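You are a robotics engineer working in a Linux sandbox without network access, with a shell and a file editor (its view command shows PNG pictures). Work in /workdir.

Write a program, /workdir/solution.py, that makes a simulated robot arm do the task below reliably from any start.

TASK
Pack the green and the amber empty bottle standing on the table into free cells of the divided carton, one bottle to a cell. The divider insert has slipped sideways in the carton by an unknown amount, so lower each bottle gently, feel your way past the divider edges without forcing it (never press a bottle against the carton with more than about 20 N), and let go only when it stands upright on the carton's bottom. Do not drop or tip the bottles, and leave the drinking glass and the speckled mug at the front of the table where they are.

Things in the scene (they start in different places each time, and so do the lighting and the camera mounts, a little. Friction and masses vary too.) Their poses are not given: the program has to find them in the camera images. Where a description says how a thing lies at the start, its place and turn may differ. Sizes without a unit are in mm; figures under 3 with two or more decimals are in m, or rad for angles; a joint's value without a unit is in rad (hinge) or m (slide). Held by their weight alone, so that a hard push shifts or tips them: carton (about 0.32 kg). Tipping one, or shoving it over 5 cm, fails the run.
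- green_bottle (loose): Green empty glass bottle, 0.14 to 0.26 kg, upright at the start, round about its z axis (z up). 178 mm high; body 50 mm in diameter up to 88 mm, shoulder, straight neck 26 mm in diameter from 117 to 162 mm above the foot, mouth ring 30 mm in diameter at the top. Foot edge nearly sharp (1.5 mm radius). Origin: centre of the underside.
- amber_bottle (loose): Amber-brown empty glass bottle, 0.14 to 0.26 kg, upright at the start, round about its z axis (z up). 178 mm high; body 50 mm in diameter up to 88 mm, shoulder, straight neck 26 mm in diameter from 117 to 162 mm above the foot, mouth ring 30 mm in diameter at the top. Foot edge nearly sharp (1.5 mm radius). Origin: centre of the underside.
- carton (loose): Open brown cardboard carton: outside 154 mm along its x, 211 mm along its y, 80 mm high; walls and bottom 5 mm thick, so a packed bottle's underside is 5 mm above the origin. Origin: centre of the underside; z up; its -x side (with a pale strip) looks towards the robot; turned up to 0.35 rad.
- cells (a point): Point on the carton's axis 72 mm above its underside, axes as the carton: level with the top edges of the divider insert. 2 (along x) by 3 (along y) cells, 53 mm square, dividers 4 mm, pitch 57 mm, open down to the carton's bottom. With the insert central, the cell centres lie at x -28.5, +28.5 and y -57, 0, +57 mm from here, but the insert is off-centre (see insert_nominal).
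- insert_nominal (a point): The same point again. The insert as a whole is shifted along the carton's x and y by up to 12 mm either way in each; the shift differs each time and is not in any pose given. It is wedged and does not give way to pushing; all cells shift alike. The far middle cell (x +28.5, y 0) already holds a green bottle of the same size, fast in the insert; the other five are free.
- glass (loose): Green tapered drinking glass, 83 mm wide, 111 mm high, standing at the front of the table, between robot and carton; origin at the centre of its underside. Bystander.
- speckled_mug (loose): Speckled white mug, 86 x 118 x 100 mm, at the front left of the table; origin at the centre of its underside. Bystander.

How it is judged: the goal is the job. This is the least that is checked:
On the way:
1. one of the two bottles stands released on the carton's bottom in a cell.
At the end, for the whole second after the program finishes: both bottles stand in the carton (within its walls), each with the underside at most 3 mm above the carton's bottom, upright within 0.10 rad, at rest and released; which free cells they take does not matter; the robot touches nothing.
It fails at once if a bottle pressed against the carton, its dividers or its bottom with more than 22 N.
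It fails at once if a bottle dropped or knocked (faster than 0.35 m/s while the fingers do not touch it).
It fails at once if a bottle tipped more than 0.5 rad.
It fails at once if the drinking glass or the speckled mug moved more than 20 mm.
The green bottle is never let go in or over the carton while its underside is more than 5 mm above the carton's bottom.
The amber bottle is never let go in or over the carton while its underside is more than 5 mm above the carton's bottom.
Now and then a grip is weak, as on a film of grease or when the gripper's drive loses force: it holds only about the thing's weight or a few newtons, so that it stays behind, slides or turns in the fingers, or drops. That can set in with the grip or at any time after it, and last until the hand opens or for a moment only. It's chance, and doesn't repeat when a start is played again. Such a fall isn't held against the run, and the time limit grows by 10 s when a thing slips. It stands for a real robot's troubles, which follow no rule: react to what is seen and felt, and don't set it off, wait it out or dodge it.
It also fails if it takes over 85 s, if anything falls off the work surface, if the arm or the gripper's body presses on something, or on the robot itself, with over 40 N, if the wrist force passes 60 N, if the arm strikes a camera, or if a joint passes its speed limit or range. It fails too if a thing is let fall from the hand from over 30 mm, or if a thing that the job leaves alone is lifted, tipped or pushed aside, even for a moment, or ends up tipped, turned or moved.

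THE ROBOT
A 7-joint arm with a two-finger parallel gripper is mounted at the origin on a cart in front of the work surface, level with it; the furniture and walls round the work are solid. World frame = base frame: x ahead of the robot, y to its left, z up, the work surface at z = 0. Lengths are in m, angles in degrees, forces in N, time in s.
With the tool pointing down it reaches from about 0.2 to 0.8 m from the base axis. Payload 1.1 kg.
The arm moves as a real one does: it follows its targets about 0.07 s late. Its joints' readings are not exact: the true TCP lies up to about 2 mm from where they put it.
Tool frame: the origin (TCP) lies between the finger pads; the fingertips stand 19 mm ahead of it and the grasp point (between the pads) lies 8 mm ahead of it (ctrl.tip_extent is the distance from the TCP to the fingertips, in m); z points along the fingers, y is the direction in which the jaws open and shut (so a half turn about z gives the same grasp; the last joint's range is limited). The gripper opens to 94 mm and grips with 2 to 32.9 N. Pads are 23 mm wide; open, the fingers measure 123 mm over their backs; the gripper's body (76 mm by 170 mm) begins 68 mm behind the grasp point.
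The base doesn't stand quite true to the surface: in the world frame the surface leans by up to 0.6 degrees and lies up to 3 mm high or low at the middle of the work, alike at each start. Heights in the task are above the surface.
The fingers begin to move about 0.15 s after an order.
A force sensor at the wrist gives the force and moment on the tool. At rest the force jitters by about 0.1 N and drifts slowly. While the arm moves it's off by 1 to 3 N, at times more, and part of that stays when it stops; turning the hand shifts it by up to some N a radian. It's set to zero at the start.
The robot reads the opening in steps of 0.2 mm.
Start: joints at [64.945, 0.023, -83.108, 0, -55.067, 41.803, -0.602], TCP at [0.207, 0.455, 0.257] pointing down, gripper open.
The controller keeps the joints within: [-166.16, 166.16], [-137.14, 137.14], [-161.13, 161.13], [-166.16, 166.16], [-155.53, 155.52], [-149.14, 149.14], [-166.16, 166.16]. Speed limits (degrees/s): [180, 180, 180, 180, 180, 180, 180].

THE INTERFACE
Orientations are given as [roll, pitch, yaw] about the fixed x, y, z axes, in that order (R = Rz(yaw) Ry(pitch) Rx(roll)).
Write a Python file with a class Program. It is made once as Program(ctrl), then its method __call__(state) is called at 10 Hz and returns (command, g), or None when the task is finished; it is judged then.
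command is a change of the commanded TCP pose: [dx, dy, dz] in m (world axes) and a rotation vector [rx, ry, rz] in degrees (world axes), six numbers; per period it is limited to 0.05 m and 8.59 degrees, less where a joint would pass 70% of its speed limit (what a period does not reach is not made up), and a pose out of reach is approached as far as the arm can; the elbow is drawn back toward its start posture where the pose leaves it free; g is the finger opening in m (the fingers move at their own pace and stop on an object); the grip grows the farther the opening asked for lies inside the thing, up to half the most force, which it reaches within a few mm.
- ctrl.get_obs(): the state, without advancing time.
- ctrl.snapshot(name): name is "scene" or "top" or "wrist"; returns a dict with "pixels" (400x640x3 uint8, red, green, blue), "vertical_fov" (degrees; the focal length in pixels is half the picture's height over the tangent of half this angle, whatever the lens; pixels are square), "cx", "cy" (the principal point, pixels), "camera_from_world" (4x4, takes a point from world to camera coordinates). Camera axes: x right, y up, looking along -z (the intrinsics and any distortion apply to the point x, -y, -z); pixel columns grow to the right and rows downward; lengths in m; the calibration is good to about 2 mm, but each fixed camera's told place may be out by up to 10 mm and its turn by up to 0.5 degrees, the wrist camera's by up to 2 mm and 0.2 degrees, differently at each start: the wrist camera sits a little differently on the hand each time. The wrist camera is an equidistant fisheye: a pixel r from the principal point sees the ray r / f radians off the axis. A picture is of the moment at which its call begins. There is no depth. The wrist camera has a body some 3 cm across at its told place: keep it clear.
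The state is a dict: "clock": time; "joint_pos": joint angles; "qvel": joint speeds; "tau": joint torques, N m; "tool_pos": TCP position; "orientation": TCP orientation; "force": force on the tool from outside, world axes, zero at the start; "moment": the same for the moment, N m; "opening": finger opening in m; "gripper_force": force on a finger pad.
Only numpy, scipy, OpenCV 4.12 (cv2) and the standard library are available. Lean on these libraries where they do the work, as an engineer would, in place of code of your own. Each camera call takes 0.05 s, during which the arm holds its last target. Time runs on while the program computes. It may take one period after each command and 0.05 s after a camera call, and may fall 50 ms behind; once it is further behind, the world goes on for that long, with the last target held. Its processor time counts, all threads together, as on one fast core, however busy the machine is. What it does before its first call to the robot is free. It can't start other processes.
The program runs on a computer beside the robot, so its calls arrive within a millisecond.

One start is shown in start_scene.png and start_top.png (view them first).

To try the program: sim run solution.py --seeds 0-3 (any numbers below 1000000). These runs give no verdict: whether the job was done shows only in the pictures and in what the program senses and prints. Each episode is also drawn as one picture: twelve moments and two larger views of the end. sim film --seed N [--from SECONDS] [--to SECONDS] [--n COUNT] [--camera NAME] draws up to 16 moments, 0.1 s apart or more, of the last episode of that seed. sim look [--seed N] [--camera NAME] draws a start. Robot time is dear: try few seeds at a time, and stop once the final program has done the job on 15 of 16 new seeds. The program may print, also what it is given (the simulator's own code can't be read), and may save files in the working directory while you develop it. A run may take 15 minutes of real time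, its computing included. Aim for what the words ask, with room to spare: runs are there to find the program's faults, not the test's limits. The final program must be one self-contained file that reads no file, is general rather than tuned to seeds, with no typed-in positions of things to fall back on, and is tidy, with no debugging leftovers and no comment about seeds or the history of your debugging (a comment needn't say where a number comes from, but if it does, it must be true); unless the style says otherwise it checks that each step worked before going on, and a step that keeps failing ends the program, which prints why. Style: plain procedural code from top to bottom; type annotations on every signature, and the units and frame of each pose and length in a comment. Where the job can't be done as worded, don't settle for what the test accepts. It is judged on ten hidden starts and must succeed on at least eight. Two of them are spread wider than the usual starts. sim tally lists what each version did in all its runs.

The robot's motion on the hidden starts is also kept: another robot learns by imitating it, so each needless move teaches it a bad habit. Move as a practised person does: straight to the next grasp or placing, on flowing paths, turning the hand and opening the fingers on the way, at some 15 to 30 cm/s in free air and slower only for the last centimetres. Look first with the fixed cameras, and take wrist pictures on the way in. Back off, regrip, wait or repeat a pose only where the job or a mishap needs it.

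```bash
cd /workdir; ls -la; sim --help; nproc; python3 -c "import cv2,scipy,numpy;print(cv2.__version__,scipy.__version__,numpy.__version__)"
```

View /workdir/start_scene.png

View /workdir/start_top.png

```text
total 720
drwxr-xr-x  3 agent agent   4096 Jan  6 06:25 .
drwxr-xr-x 23 root  root    4096 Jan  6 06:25 ..
drwxr-xr-x  2 agent agent   4096 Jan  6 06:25 pics
-rw-r--r--  1 agent agent 358558 Jan  1  1970 start_scene.png
-rw-r--r--  1 agent agent 364286 Jan  1  1970 start_top.png
usage: sim [-h] {run,look,film,tally} ...

positional arguments:
  {run,look,film,tally}

options:
  -h, --help            show this help message and exit
4
4.12.0 1.16.1 2.3.5
```

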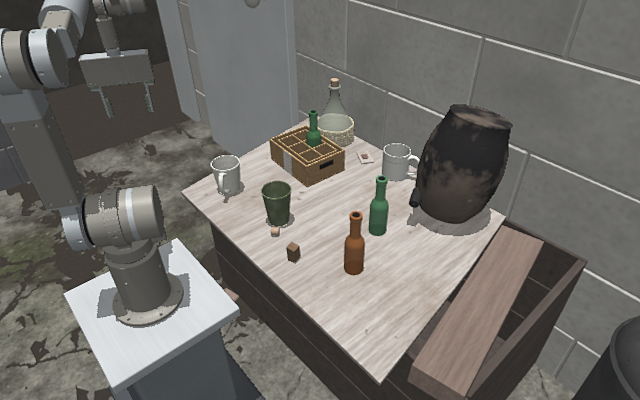

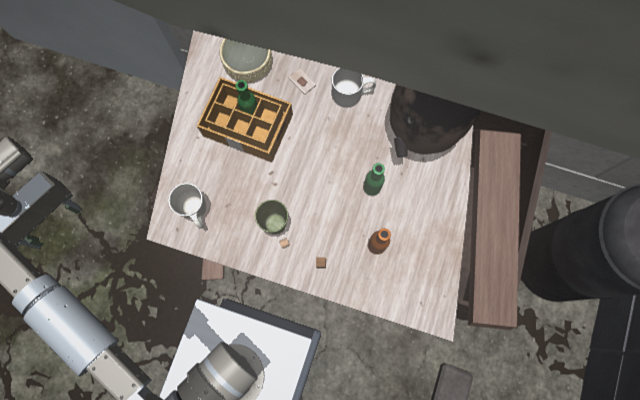

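```bash
cd /workdir; for c in run look film tally; do sim $c --help; done; ls pics; sim look --seed 1; sim look --seed 2 --camera wrist; ls pics
```

```text
usage: sim run [-h] [--seeds SEEDS] [--film] program

positional arguments:
  program

options:
  -h, --help     show this help message and exit
  --seeds SEEDS
  --film
usage: sim look [-h] [--seed SEED] [--camera CAMERA]

options:
  -h, --help       show this help message and exit
  --seed SEED
  --camera CAMERA
usage: sim film [-h] [--seed SEED] [--from START] [--to STOP] [--n N]
                [--camera CAMERA]

options:
  -h, --help       show this help message and exit
  --seed SEED
  --from START
  --to STOP
  --n N
  --camera CAMERA
usage: sim tally [-h] [program]

positional arguments:
  program

options:
  -h, --help  show this help message and exit
picture: /workdir/pics/look_1.png
picture: /workdir/pics/look_2.png
look_1.png
look_2.png
```

View /workdir/pics/look_1.png

View /workdir/pics/look_2.png

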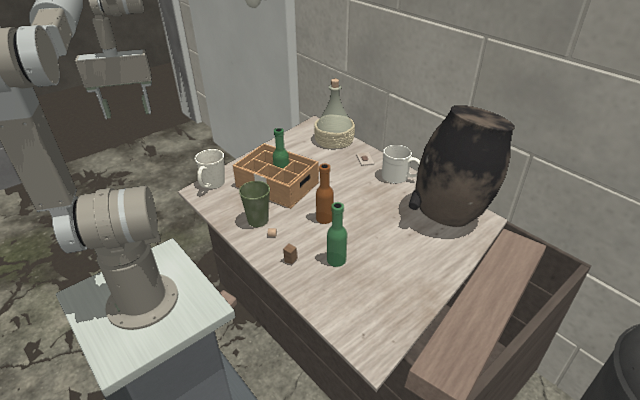

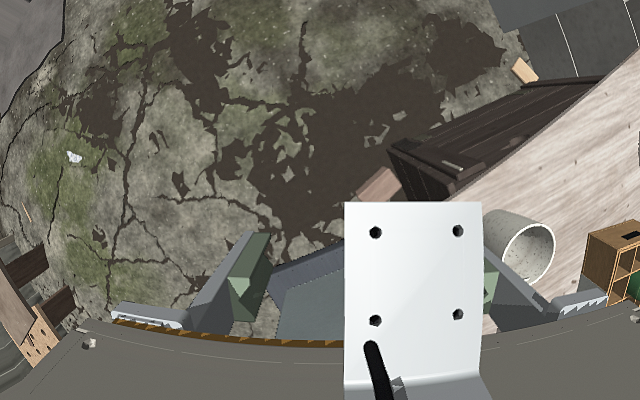

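```bash
cd /workdir; mkdir -p data dev; cat > dev/probe.py <<'E'
import numpy as np, pickle, time, os
class Program:
    def __init__(s, ctrl):
        s.c=ctrl
    def __call__(s, st):
        d={n:s.c.snapshot(n) for n in ("scene","top","wrist")}
        d['st']=st
        np.set_printoptions(precision=4,suppress=True)
        key="%08x"%(int(d['top']['pixels'].astype(np.int64).sum()))
        pickle.dump(d,open(f"/workdir/data/start_{key}.pkl","wb"))
        print(key, s.c.tip_extent)
        if not os.path.exists('/workdir/data/once'):
            open('/workdir/data/once','w'); print(st, dir(s.c))
            for n in ("scene","top","wrist"): print({k:v for k,v in d[n].items() if k!='pixels'})
        return None
E
time sim run dev/probe.py --seeds 0-11; ls data pics
```

```text
seed 0: ran (1.45 s)
  peaks (forces smoothed over 0.04 s; joint_speed as a share of its limit): {'wrist_N': 0.02, 'joint_speed': 0.0}
  printed:
    05a96eeb 0.019
seed 1: ran (1.45 s)
  peaks (forces smoothed over 0.04 s; joint_speed as a share of its limit): {'wrist_N': 0.02, 'joint_speed': 0.0}
  printed:
    055ae0dd 0.019
    {'clock': 0.0, 'joint_pos': array([ 64.9449,   0.0566, -83.1659,   0.0046, -55.0794,  41.8034,
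            -0.602 ]), 'qvel': array([-0.0999, -0.0158,  0.1423,  0.0829,  0.1355,  0.2028,  0.048 ]), 'tau': array([ -0.0179, -20.4326,  20.5664,  -0.4256,   1.3504,   0.0053,
             0.0078]), 'tool_pos': array([0.2068, 0.4548, 0.2567]), 'orientation': array([ 179.9944,   -0.1053, -114.4526]), 'force': array([0., 0., 0.]), 'moment': array([ 0.0038, -0.0086,  0.0025]), 'gripper_force': 0.0, 'opening': 0.09405} ['PlanningError', '__class__', '__delattr__', '__dict__', '__dir__', '__doc__', '__eq__', '__format__', '__ge__', '__getattribute__', '__getstate__', '__gt__', '__hash__', '__init__', '__init_subclass__', '__le__', '__lt__', '__module__', '__ne__', '__new__', '__reduce__', '__reduce_ex__', '__repr__', '__setattr__', '__sizeof__', '__str__', '__subclasshook__', '__weakref__', 'get_obs', 'snapshot', 'tip_extent']
    {'vertical_fov': 48.45418304072513, 'cx': 324.21921959352403, 'cy': 200.76924244522868, 'camera_from_world': array([[ 0.7635, -0.6458, -0.0055, -0.4259],
           [ 0.3965,  0.462 ,  0.7933, -0.2349],
           [-0.5098, -0.6079,  0.6088, -1.0326],
           [ 0.    ,  0.    ,  0.    ,  1.    ]])}
    {'vertical_fov': 42.16141066669447, 'cx': 321.617195604201, 'cy': 200.08956108654257, 'camera_from_world': array([[ 0.245 , -0.9694, -0.014 , -0.1718],
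           [ 0.947 ,  0.2361,  0.218 , -0.4432],
           [-0.208 , -0.0666,  0.9759, -1.3171],
           [ 0.    ,  0.    ,  0.    ,  1.    ]])}
    {'vertical_fov': 65.70646984690485, 'cx': 326.88953664978396, 'cy': 197.64918997979564, 'camera_from_world': array([[ 0.9108, -0.4129, -0.0016,  0.0168],
           [ 0.3991,  0.8814, -0.2528, -0.4508],
           [ 0.1057,  0.2296,  0.9675, -0.5213],
           [ 0.    ,  0.    ,  0.    ,  1.    ]])}
seed 2: ran (1.45 s)
  peaks (forces smoothed over 0.04 s; joint_speed as a share of its limit): {'wrist_N': 0.02, 'joint_speed': 0.0}
  printed:
    058c9a3e 0.019
seed 3: ran (1.45 s)
  peaks (forces smoothed over 0.04 s; joint_speed as a share of its limit): {'wrist_N': 0.02, 'joint_speed': 0.0}
  printed:
    056f99cb 0.019
seed 4: ran (1.45 s)
  peaks (forces smoothed over 0.04 s; joint_speed as a share of its limit): {'wrist_N': 0.02, 'joint_speed': 0.0}
  printed:
    0579f5cb 0.019
seed 5: ran (1.45 s)
  peaks (forces smoothed over 0.04 s; joint_speed as a share of its limit): {'wrist_N': 0.02, 'joint_speed': 0.0}
  printed:
    053da1f3 0.019
seed 6: ran (1.45 s)
  peaks (forces smoothed over 0.04 s; joint_speed as a share of its limit): {'wrist_N': 0.02, 'joint_speed': 0.0}
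  printed:
    05012a7a 0.019
seed 7: ran (1.45 s)
  peaks (forces smoothed over 0.04 s; joint_speed as a share of its limit): {'wrist_N': 0.02, 'joint_speed': 0.0}
  printed:
    04a88269 0.019
seed 8: ran (1.45 s)
  peaks (forces smoothed over 0.04 s; joint_speed as a share of its limit): {'wrist_N': 0.02, 'joint_speed': 0.0}
  printed:
    058a7fc2 0.019
seed 9: ran (1.45 s)
  peaks (forces smoothed over 0.04 s; joint_speed as a share of its limit): {'wrist_N': 0.02, 'joint_speed': 0.0}
  printed:
    058241d3 0.019
seed 10: ran (1.45 s)
  peaks (forces smoothed over 0.04 s; joint_speed as a share of its limit): {'wrist_N': 0.02, 'joint_speed': 0.0}
  printed:
    05d34710 0.019
seed 11: ran (1.45 s)
  peaks (forces smoothed over 0.04 s; joint_speed as a share of its limit): {'wrist_N': 0.02, 'joint_speed': 0.0}
  printed:
    057229ab 0.019
12 run
data:
once
start_04a88269.pkl
start_05012a7a.pkl
start_053da1f3.pkl
start_055ae0dd.pkl
start_056f99cb.pkl
start_057229ab.pkl
start_0579f5cb.pkl
start_058241d3.pkl
start_058a7fc2.pkl
start_058c9a3e.pkl
start_05a96eeb.pkl
start_05d34710.pkl

pics:
look_1.png
look_2.png

real	0m24.202s
user	0m0.040s
sys	0m0.001s
```

```bash
cd /workdir; cat > dev/mont.py <<'E'
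import pickle,glob,cv2,numpy as np
from scipy.spatial.transform import Rotation as R
np.set_printoptions(precision=4,suppress=True)
keys="05a96eeb 055ae0dd 058c9a3e 056f99cb 0579f5cb 053da1f3 05012a7a 04a88269 058a7fc2 058241d3 05d34710 057229ab".split()
D=[pickle.load(open(f"data/start_{k}.pkl","rb")) for k in keys]
for n,sl in(("top",np.s_[10:350,130:500]),("scene",np.s_[60:400,160:530])):
    ims=[d[n]['pixels'][sl][...,::-1] for d in D]
    cv2.imwrite(f"pics/m_{n}.png",np.vstack([np.hstack(ims[i:i+4]) for i in (0,4,8)]))
for d in D:
    T=np.eye(4);T[:3,:3]=R.from_euler('xyz',d['st']['orientation'],degrees=True).as_matrix();T[:3,3]=d['st']['tool_pos']
    W=np.linalg.inv(T)@np.linalg.inv(d['wrist']['camera_from_world'])
    print(np.linalg.inv(d['top']['camera_from_world'])[:3,3],np.linalg.inv(d['scene']['camera_from_world'])[:3,3],W[:3,3],-W[:3,2],d['wrist']['vertical_fov'],d['top']['vertical_fov'])
print(W)
E
python3 dev/mont.py
```

View /workdir/pics/m_top.png

View /workdir/pics/m_scene.png

```text
[ 0.1929 -0.1405  1.3872] [-0.126  -0.8137  0.8137] [-0.0681  0.0168 -0.1339] [0.2511 0.0011 0.968 ] 65.70646984690485 42.16141066669447
[ 0.1878 -0.1497  1.3795] [-0.1081 -0.7942  0.8126] [-0.0681  0.0168 -0.1339] [0.251  0.0011 0.968 ] 65.70646984690485 42.16141066669447
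[ 0.1775 -0.1592  1.4128] [-0.1319 -0.8108  0.8183] [-0.0681  0.0168 -0.1339] [0.251  0.0011 0.968 ] 65.70646984690485 42.16141066669447
[ 0.1923 -0.1594  1.4069] [-0.1211 -0.7983  0.8229] [-0.0681  0.0168 -0.1339] [0.251  0.0011 0.968 ] 65.70646984690485 42.16141066669447
[ 0.1908 -0.152   1.3743] [-0.115  -0.7887  0.8378] [-0.0681  0.0168 -0.1339] [0.251  0.0011 0.968 ] 65.70646984690485 42.16141066669447
[ 0.1664 -0.1527  1.4055] [-0.1172 -0.7836  0.8134] [-0.0681  0.0168 -0.1339] [0.251  0.0011 0.968 ] 65.70646984690485 42.16141066669447
[ 0.1725 -0.1704  1.4092] [-0.1073 -0.7826  0.8386] [-0.0681  0.0168 -0.1339] [0.251  0.0011 0.968 ] 65.70646984690485 42.16141066669447
[ 0.1881 -0.1429  1.3773] [-0.141  -0.8038  0.8082] [-0.0681  0.0168 -0.1339] [0.251  0.0011 0.968 ] 65.70646984690485 42.16141066669447
[ 0.1652 -0.1481  1.4013] [-0.1386 -0.792   0.8312] [-0.0681  0.0168 -0.1339] [0.251  0.0011 0.968 ] 65.70646984690485 42.16141066669447
[ 0.1666 -0.1552  1.4053] [-0.1319 -0.7794  0.8125] [-0.0681  0.0168 -0.1339] [0.251  0.0011 0.968 ] 65.70646984690485 42.16141066669447
[ 0.1794 -0.1588  1.4107] [-0.1392 -0.789   0.8116] [-0.0681  0.0168 -0.1339] [0.251  0.0011 0.968 ] 65.70646984690485 42.16141066669447
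[ 0.1652 -0.1542  1.3791] [-0.1394 -0.789   0.8316] [-0.0681  0.0168 -0.1339] [0.251  0.0012 0.968 ] 65.70646984690485 42.16141066669447
[[-0.0012 -0.968  -0.251  -0.0681]
 [-1.      0.0015 -0.0012  0.0168]
 [ 0.0015  0.251  -0.968  -0.1339]
 [ 0.      0.      0.      1.    ]]
```

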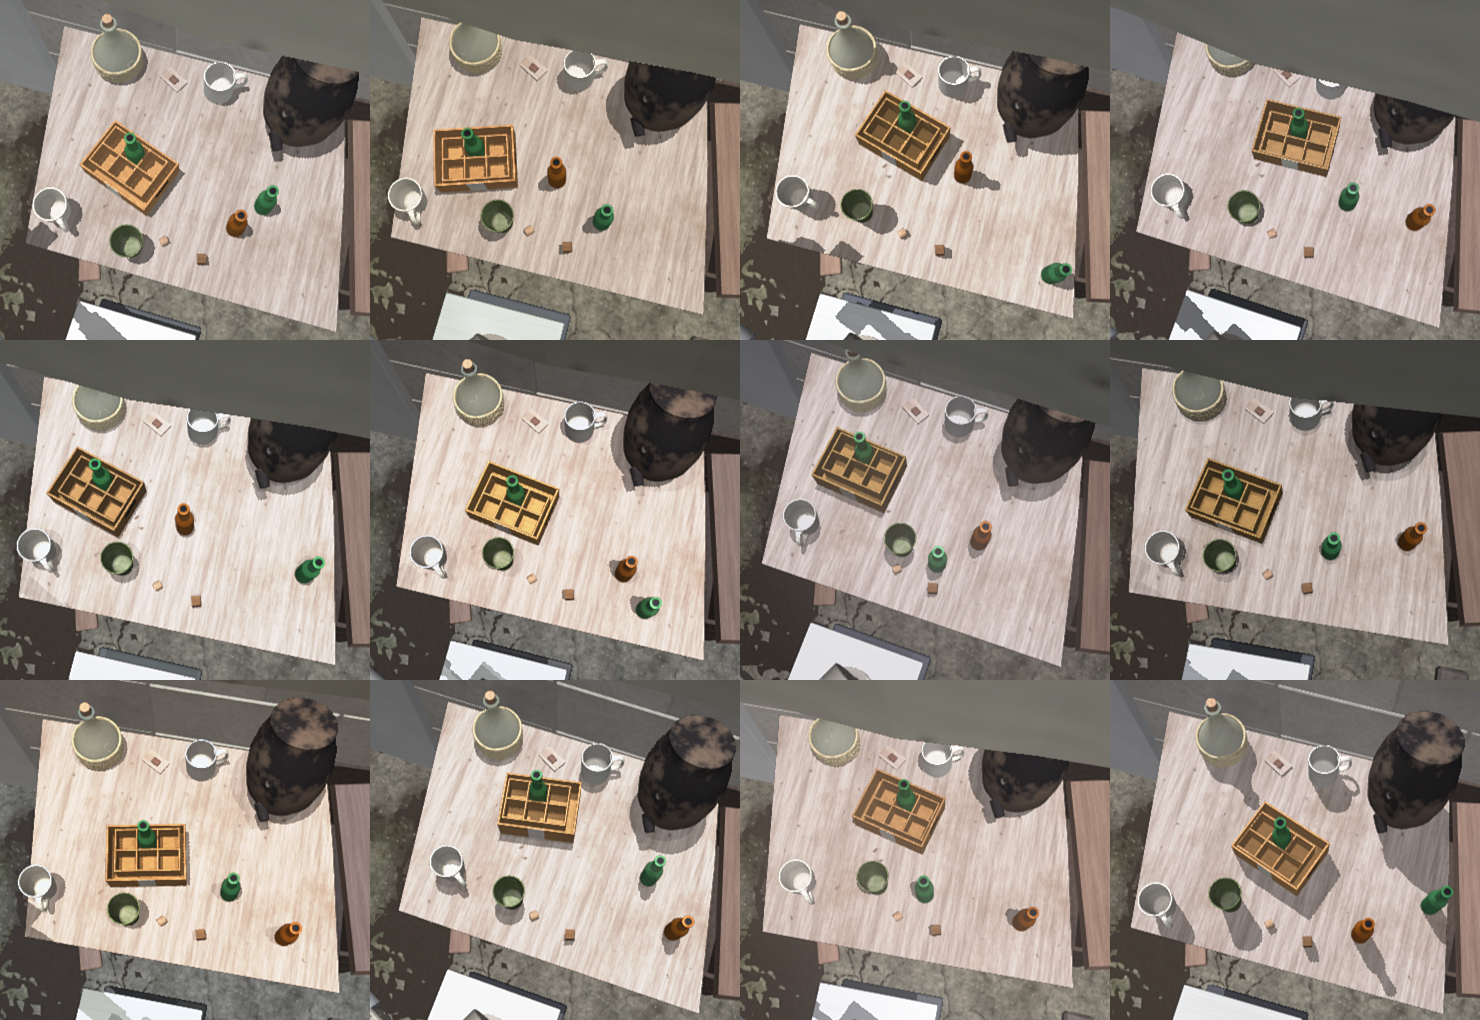

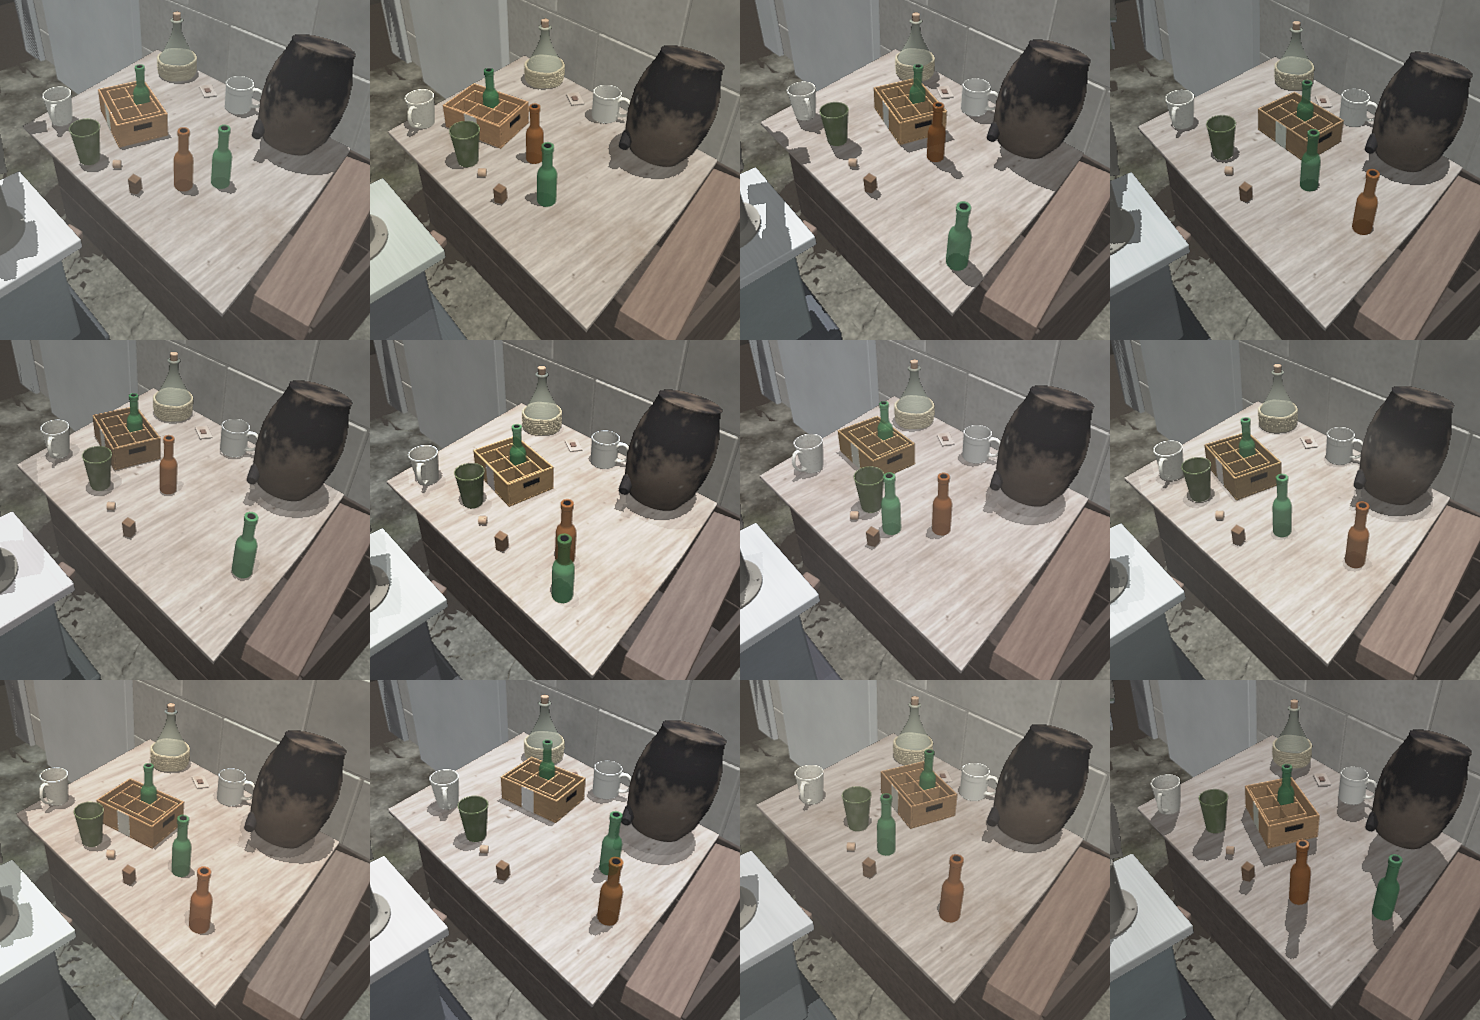

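```bash
cd /workdir; cat > dev/common.py <<'E'
import pickle,glob,cv2,numpy as np,sys
sys.path.insert(0,'/workdir')
from scipy.spatial.transform import Rotation as R
np.set_printoptions(precision=4,suppress=True,linewidth=160)
keys="05a96eeb 055ae0dd 058c9a3e 056f99cb 0579f5cb 053da1f3 05012a7a 04a88269 058a7fc2 058241d3 05d34710 057229ab".split()
D=[pickle.load(open(f"/workdir/data/start_{k}.pkl","rb")) for k in keys]
def tile(ims,n):
    ims=list(ims)
    while len(ims)%n: ims.append(ims[0]*0)
    return np.vstack([np.hstack(ims[i:i+n]) for i in range(0,len(ims),n)])
E
cat > dev/a.py <<'E'
from common import *
cv2.imwrite("pics/a.png",tile([d['wrist']['pixels'][...,::-1] for d in D[:4]],2))
def rect(s,z):
    xs=np.arange(0.9,0.2,-0.002); ys=np.arange(0.5,-0.5,-0.002)
    X,Y=np.meshgrid(xs,ys,indexing='ij'); P=np.stack([X,Y,X*0+z,X*0+1],-1)@s['camera_from_world'].T
    f=200/np.tan(np.radians(s['vertical_fov']/2))
    return cv2.remap(s['pixels'],(s['cx']+f*P[...,0]/-P[...,2]).astype('f4'),(s['cy']+f*P[...,1]/P[...,2]).astype('f4'),cv2.INTER_CUBIC)[...,::-1]
cv2.imwrite("pics/b.png",tile([rect(d['top'],0.075) for d in D[:9]],3))
for i in (0,6,7,10,11):
    h=cv2.cvtColor(D[i]['top']['pixels'],cv2.COLOR_RGB2HSV)
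ims=[]
for i in (0,6,7,10):
    p=D[i]['top']['pixels'][40:320,150:490]; h=cv2.cvtColor(p,cv2.COLOR_RGB2HSV)
    ims+= [p[...,::-1],cv2.applyColorMap(np.clip(h[...,0].astype(int)*10,0,255).astype('u1'),cv2.COLORMAP_JET),cv2.applyColorMap(h[...,1],cv2.COLORMAP_JET),cv2.applyColorMap(h[...,2],cv2.COLORMAP_JET)]
cv2.imwrite("pics/c.png",tile(ims,4))
E
python3 dev/a.py
```

View /workdir/pics/a.png

View /workdir/pics/b.png

View /workdir/pics/c.png

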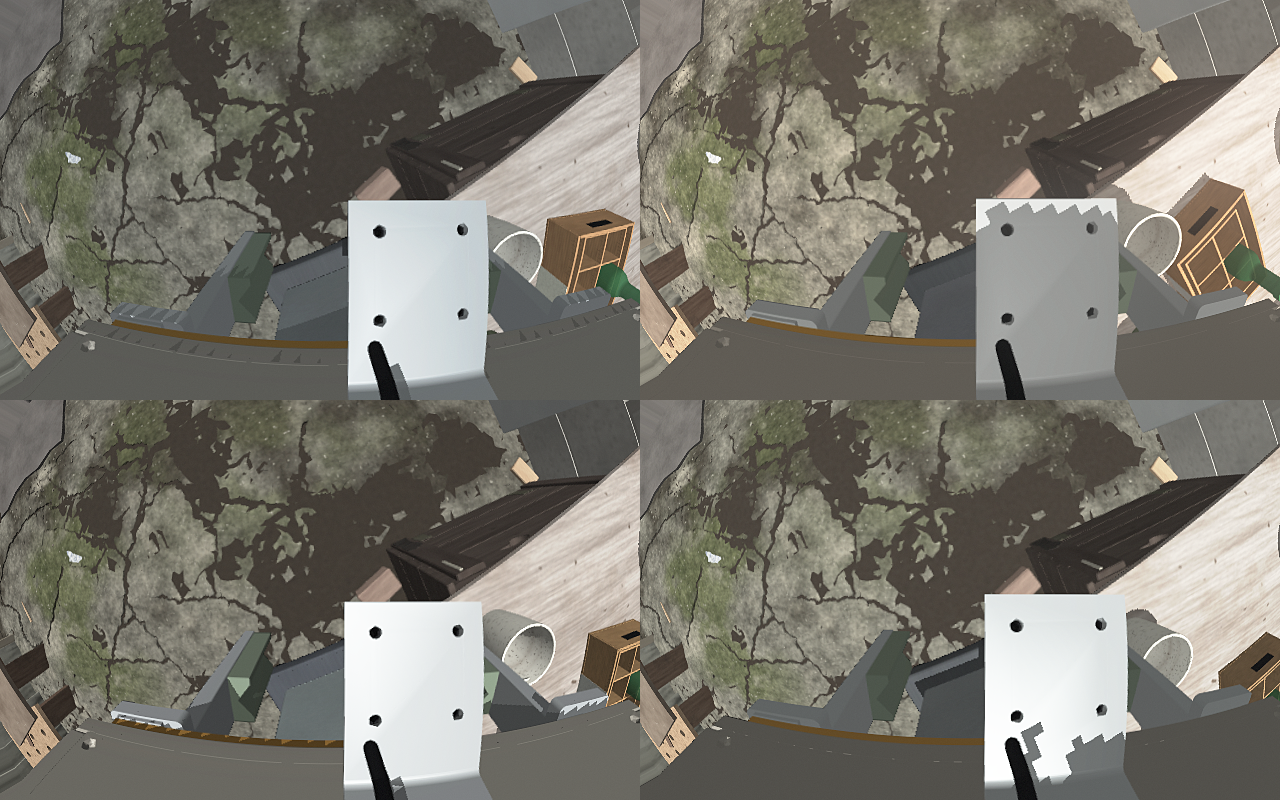

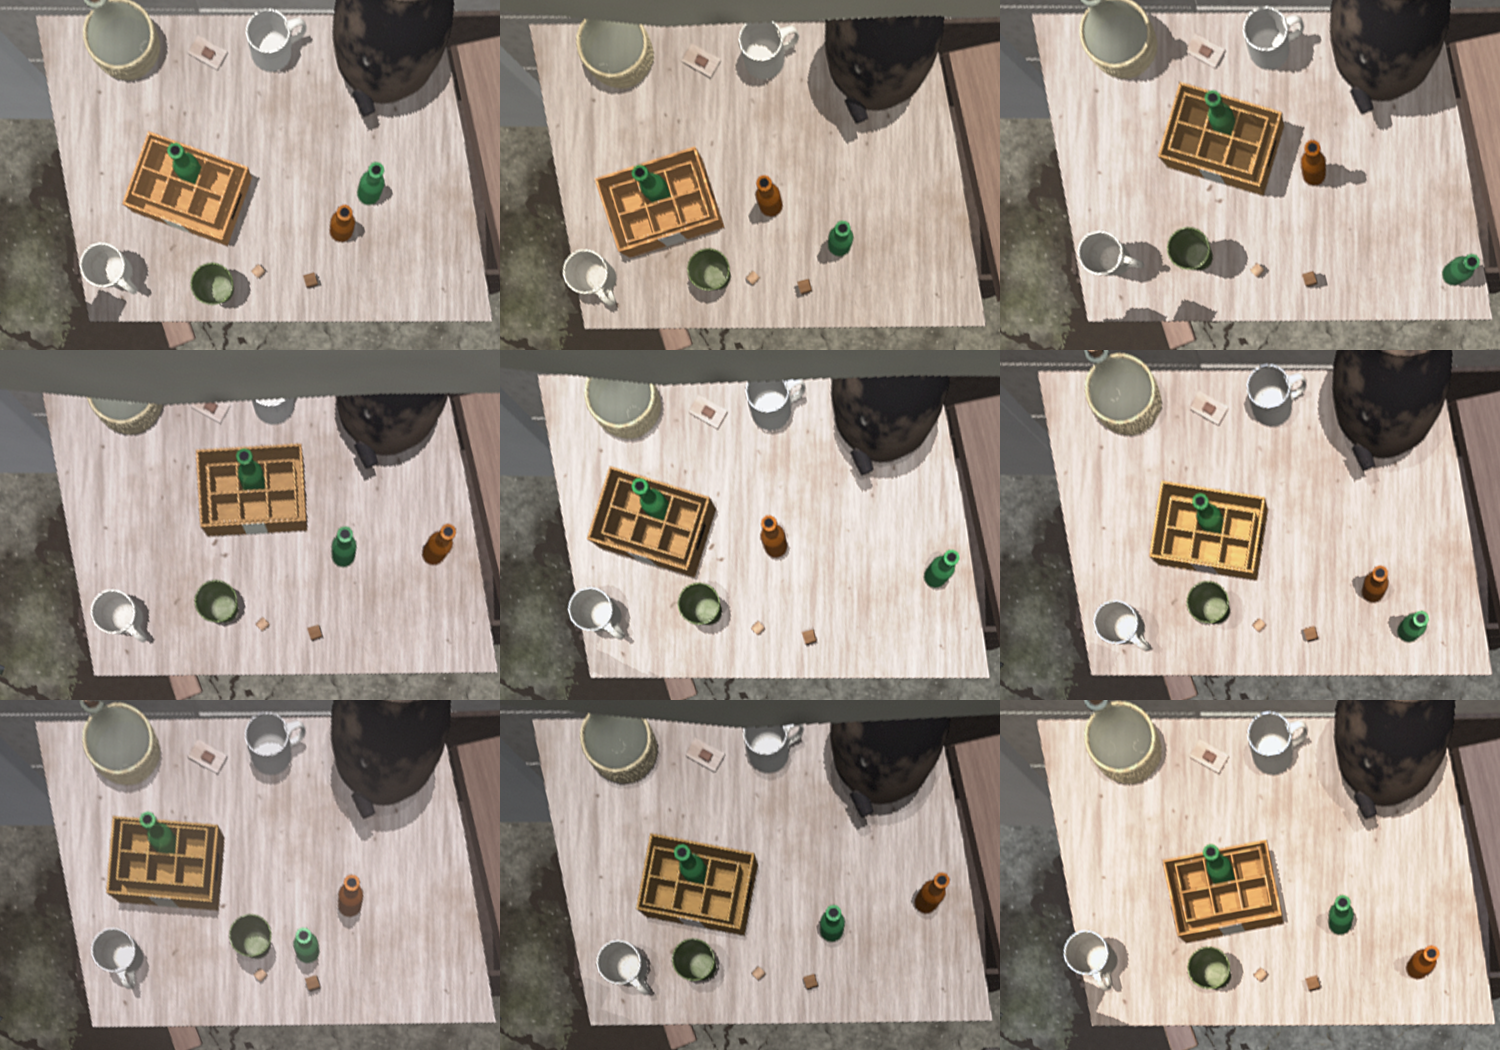

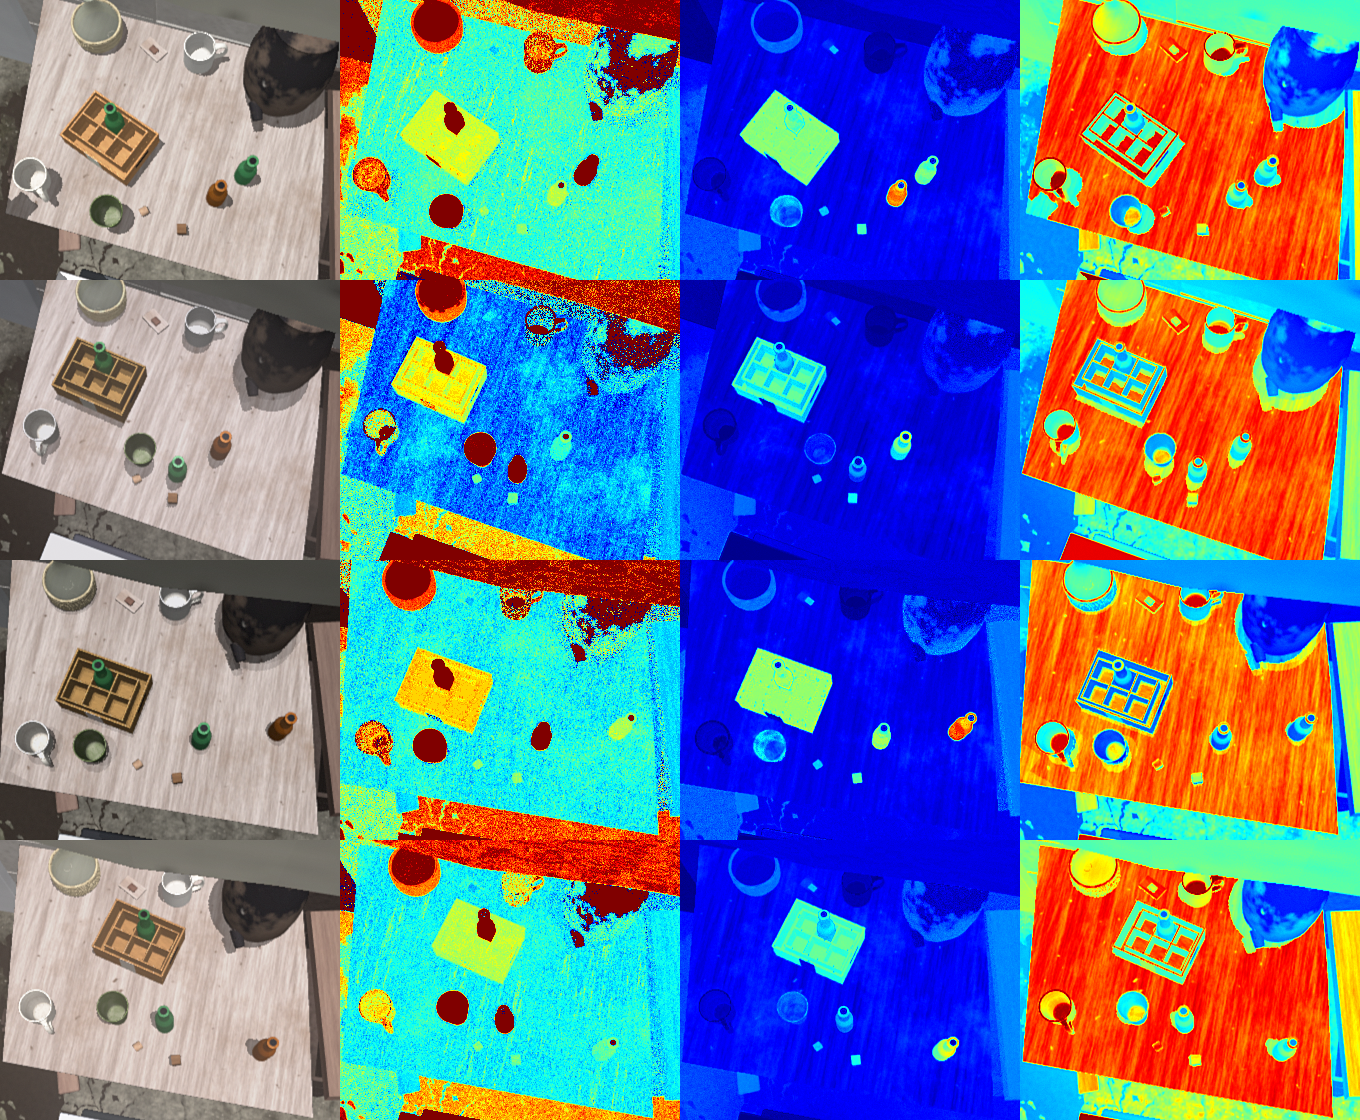

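```bash
cd /workdir; cat > dev/vis.py <<'E'
import cv2, numpy as np
from scipy.optimize import least_squares
from scipy.spatial.transform import Rotation
PZ=np.r_[np.linspace(0.001,0.088,12),np.linspace(0.092,0.117,7),0.13,0.145,0.161,0.163,0.17,0.177]
PR=np.interp(PZ,[0,0.088,0.117,0.161,0.163,0.178],[.025,.025,.013,.013,.015,.015])
def focal(s): return 200/np.tan(np.radians(s['vertical_fov']/2))
def project(s,P):
    M=s['camera_from_world']; q=(P@M[:3,:3].T+M[:3,3])*[1,-1,-1]
    if s.get('fisheye'):
        r=np.hypot(q[...,0],q[...,1])+1e-12; k=np.arctan2(r,q[...,2])/r
    else: k=1/q[...,2]
    return q[...,:2]*(focal(s)*k)[...,None]+[s['cx'],s['cy']]
def rays(s,uv):
    a=(uv-[s['cx'],s['cy']])/focal(s)
    if s.get('fisheye'):
        r=np.linalg.norm(a,axis=-1,keepdims=True)+1e-12; a=a*np.tan(r)/r
    W=np.linalg.inv(s['camera_from_world'])
    return W[:3,3],np.c_[a[:,0],-a[:,1],-np.ones(len(a))]@W[:3,:3].T
def cut(o,d,z):
    z=np.atleast_1d(z)
    return o[:2]+((z[None]-o[2])/d[:,2:3])[...,None]*d[:,None,:2]
def masks(s):
    h,sa,v=cv2.split(cv2.cvtColor(cv2.GaussianBlur(s['pixels'],(3,3),0.7),cv2.COLOR_RGB2HSV))
    return ((h>55)&(h<95)&(sa>55)&(v>20)).astype('u1'),((h<26)&(h>3)&(sa>80)&(v>20)).astype('u1')
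def outlines(m,amin):
    cs,_=cv2.findContours(m,cv2.RETR_EXTERNAL,cv2.CHAIN_APPROX_NONE)
    return sorted([c[:,0].astype(float) for c in cs if cv2.contourArea(c)>amin],key=len,reverse=True)
def rot(a): return np.array([[np.cos(a),-np.sin(a)],[np.sin(a),np.cos(a)]])
def fit_carton(s,c):
    p=cut(*rays(s,c),np.linspace(0,.08,9))
    def res(x):
        q=np.abs((p-x[:2])@rot(x[2]))-[.077,.1055]
        return q.max(-1).min(-1)
    r=min((least_squares(res,[*p[:,4].mean(0),a],loss='cauchy',f_scale=.003,x_scale=[1,1,10]) for a in(-.25,.25)),key=lambda r:r.cost)
    return r.x,np.mean(np.abs(r.fun)<.004)
def fit_bottle(s,c):
    p=cut(*rays(s,c),PZ)
    res=lambda x:(np.linalg.norm(p-x,axis=-1)-PR).min(-1)
    r=least_squares(res,p[:,10].mean(0),loss='cauchy',f_scale=.003)
    return r.x,np.mean(np.abs(r.fun)<.004)
E
cat > dev/a.py <<'E'
from common import *
from vis import *
ims=[]
for d in D:
  print()
  for n in('top','scene'):
    s=d[n]; g,b=masks(s)
    if n=='scene': ims.append(cv2.resize(np.dstack([g*0,g*255,b*255]),None,fx=.6,fy=.6))
    c=max(outlines(g|b,500),key=lambda c:cv2.contourArea(c.astype('f4')))
    x,q=fit_carton(s,c); print(n,'carton',x,round(q,2),end=' ')
    for nm,m in(('g',g),('a',b)):
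        for c in outlines(m,120):
            x,q=fit_bottle(s,c)
            if q>.5: print(nm,x.round(3),round(q,2),end=' ')
    print()
cv2.imwrite('pics/a.png',tile(ims,4))
E
python3 dev/a.py
```

View /workdir/pics/a.png

```text

top carton [ 0.5289  0.13   -0.345 ] 0.86 g [ 0.534 -0.243] 0.82 g [0.564 0.126] 0.66 a [ 0.454 -0.184] 1.0 
scene carton [ 0.5296  0.1428 -0.3688] 0.34 g [ 0.504 -0.268] 0.58 a [ 0.452 -0.179] 0.74 

top carton [0.5016 0.1876 0.3153] 0.87 g [0.523 0.19 ] 0.6 g [ 0.426 -0.179] 0.72 a [ 0.509 -0.035] 0.96 
scene carton [0.5149 0.1772 0.2993] 0.32 g [ 0.438 -0.189] 0.77 a [ 0.261 -0.239] 0.61 

top carton [ 0.632   0.0611 -0.2867] 0.81 g [ 0.361 -0.421] 0.72 a [ 0.574 -0.126] 0.97 
scene carton [ 0.6206  0.0686 -0.3029] 0.37 g [ 0.352 -0.413] 0.74 

top carton [ 0.6283 -0.0015  0.0694] 0.7 g [ 0.646 -0.002] 0.52 g [ 0.504 -0.186] 0.62 a [ 0.512 -0.378] 0.99 
scene carton [0.63   0.0131 0.0447] 0.2 g [ 0.505 -0.176] 0.74 a [ 0.508 -0.366] 0.95 

top carton [ 0.5642  0.2042 -0.3309] 0.61 g [0.592 0.19 ] 0.68 g [ 0.464 -0.383] 0.86 a [ 0.528 -0.046] 0.96 
scene carton [ 0.6191  0.3004 -0.2983] 0.26 a [ 0.531 -0.039] 0.67 

top carton [ 0.5468  0.0871 -0.1518] 0.8 g [0.562 0.078] 0.6 g [ 0.347 -0.327] 0.62 a [ 0.433 -0.251] 1.0 
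scene carton [ 0.5479  0.0922 -0.1387] 0.39 g [ 0.354 -0.324] 0.65 a [ 0.434 -0.252] 0.62 a [ 0.254 -0.239] 0.58 

top carton [ 0.5825  0.1785 -0.1265] 0.29 g [ 0.406 -0.112] 0.52 a [ 0.507 -0.2  ] 0.63 
scene carton [ 0.5863  0.1885 -0.0965] 0.4 a [ 0.517 -0.185] 0.91 

top carton [ 0.5384  0.1107 -0.195 ] 0.86 g [0.563 0.114] 0.7 g [ 0.451 -0.164] 0.68 a [ 0.514 -0.364] 0.99 
scene carton [ 0.5931  0.196  -0.1939] 0.32 g [ 0.381 -0.234] 0.74 a [ 0.505 -0.363] 0.79 

top carton [0.5251 0.0566 0.2023] 0.85 g [0.56 0.06] 0.62 g [ 0.468 -0.181] 0.63 a [ 0.377 -0.346] 1.0 
scene carton [0.5351 0.0582 0.1282] 0.26 a [ 0.387 -0.341] 0.99 

top carton [0.6614 0.0767 0.1866] 0.75 g [0.691 0.091] 0.55 g [ 0.574 -0.272] 0.58 a [ 0.453 -0.377] 0.99 
scene carton [0.6549 0.0922 0.174 ] 0.44 g [ 0.566 -0.268] 0.68 a [ 0.443 -0.372] 1.0 

top carton [ 0.645   0.0443 -0.2467] 0.69 a [ 0.406 -0.341] 0.98 
scene carton [ 0.6639  0.0565 -0.2522] 0.4 a [ 0.416 -0.334] 0.99 

top carton [ 0.5484  0.0151 -0.3276] 0.91 g [ 0.514 -0.412] 0.96 g [0.569 0.017] 0.6 a [ 0.388 -0.25 ] 1.0 
scene carton [ 0.5436  0.0038 -0.3532] 0.28 g [ 0.515 -0.414] 0.93 a [ 0.247 -0.245] 0.57
```

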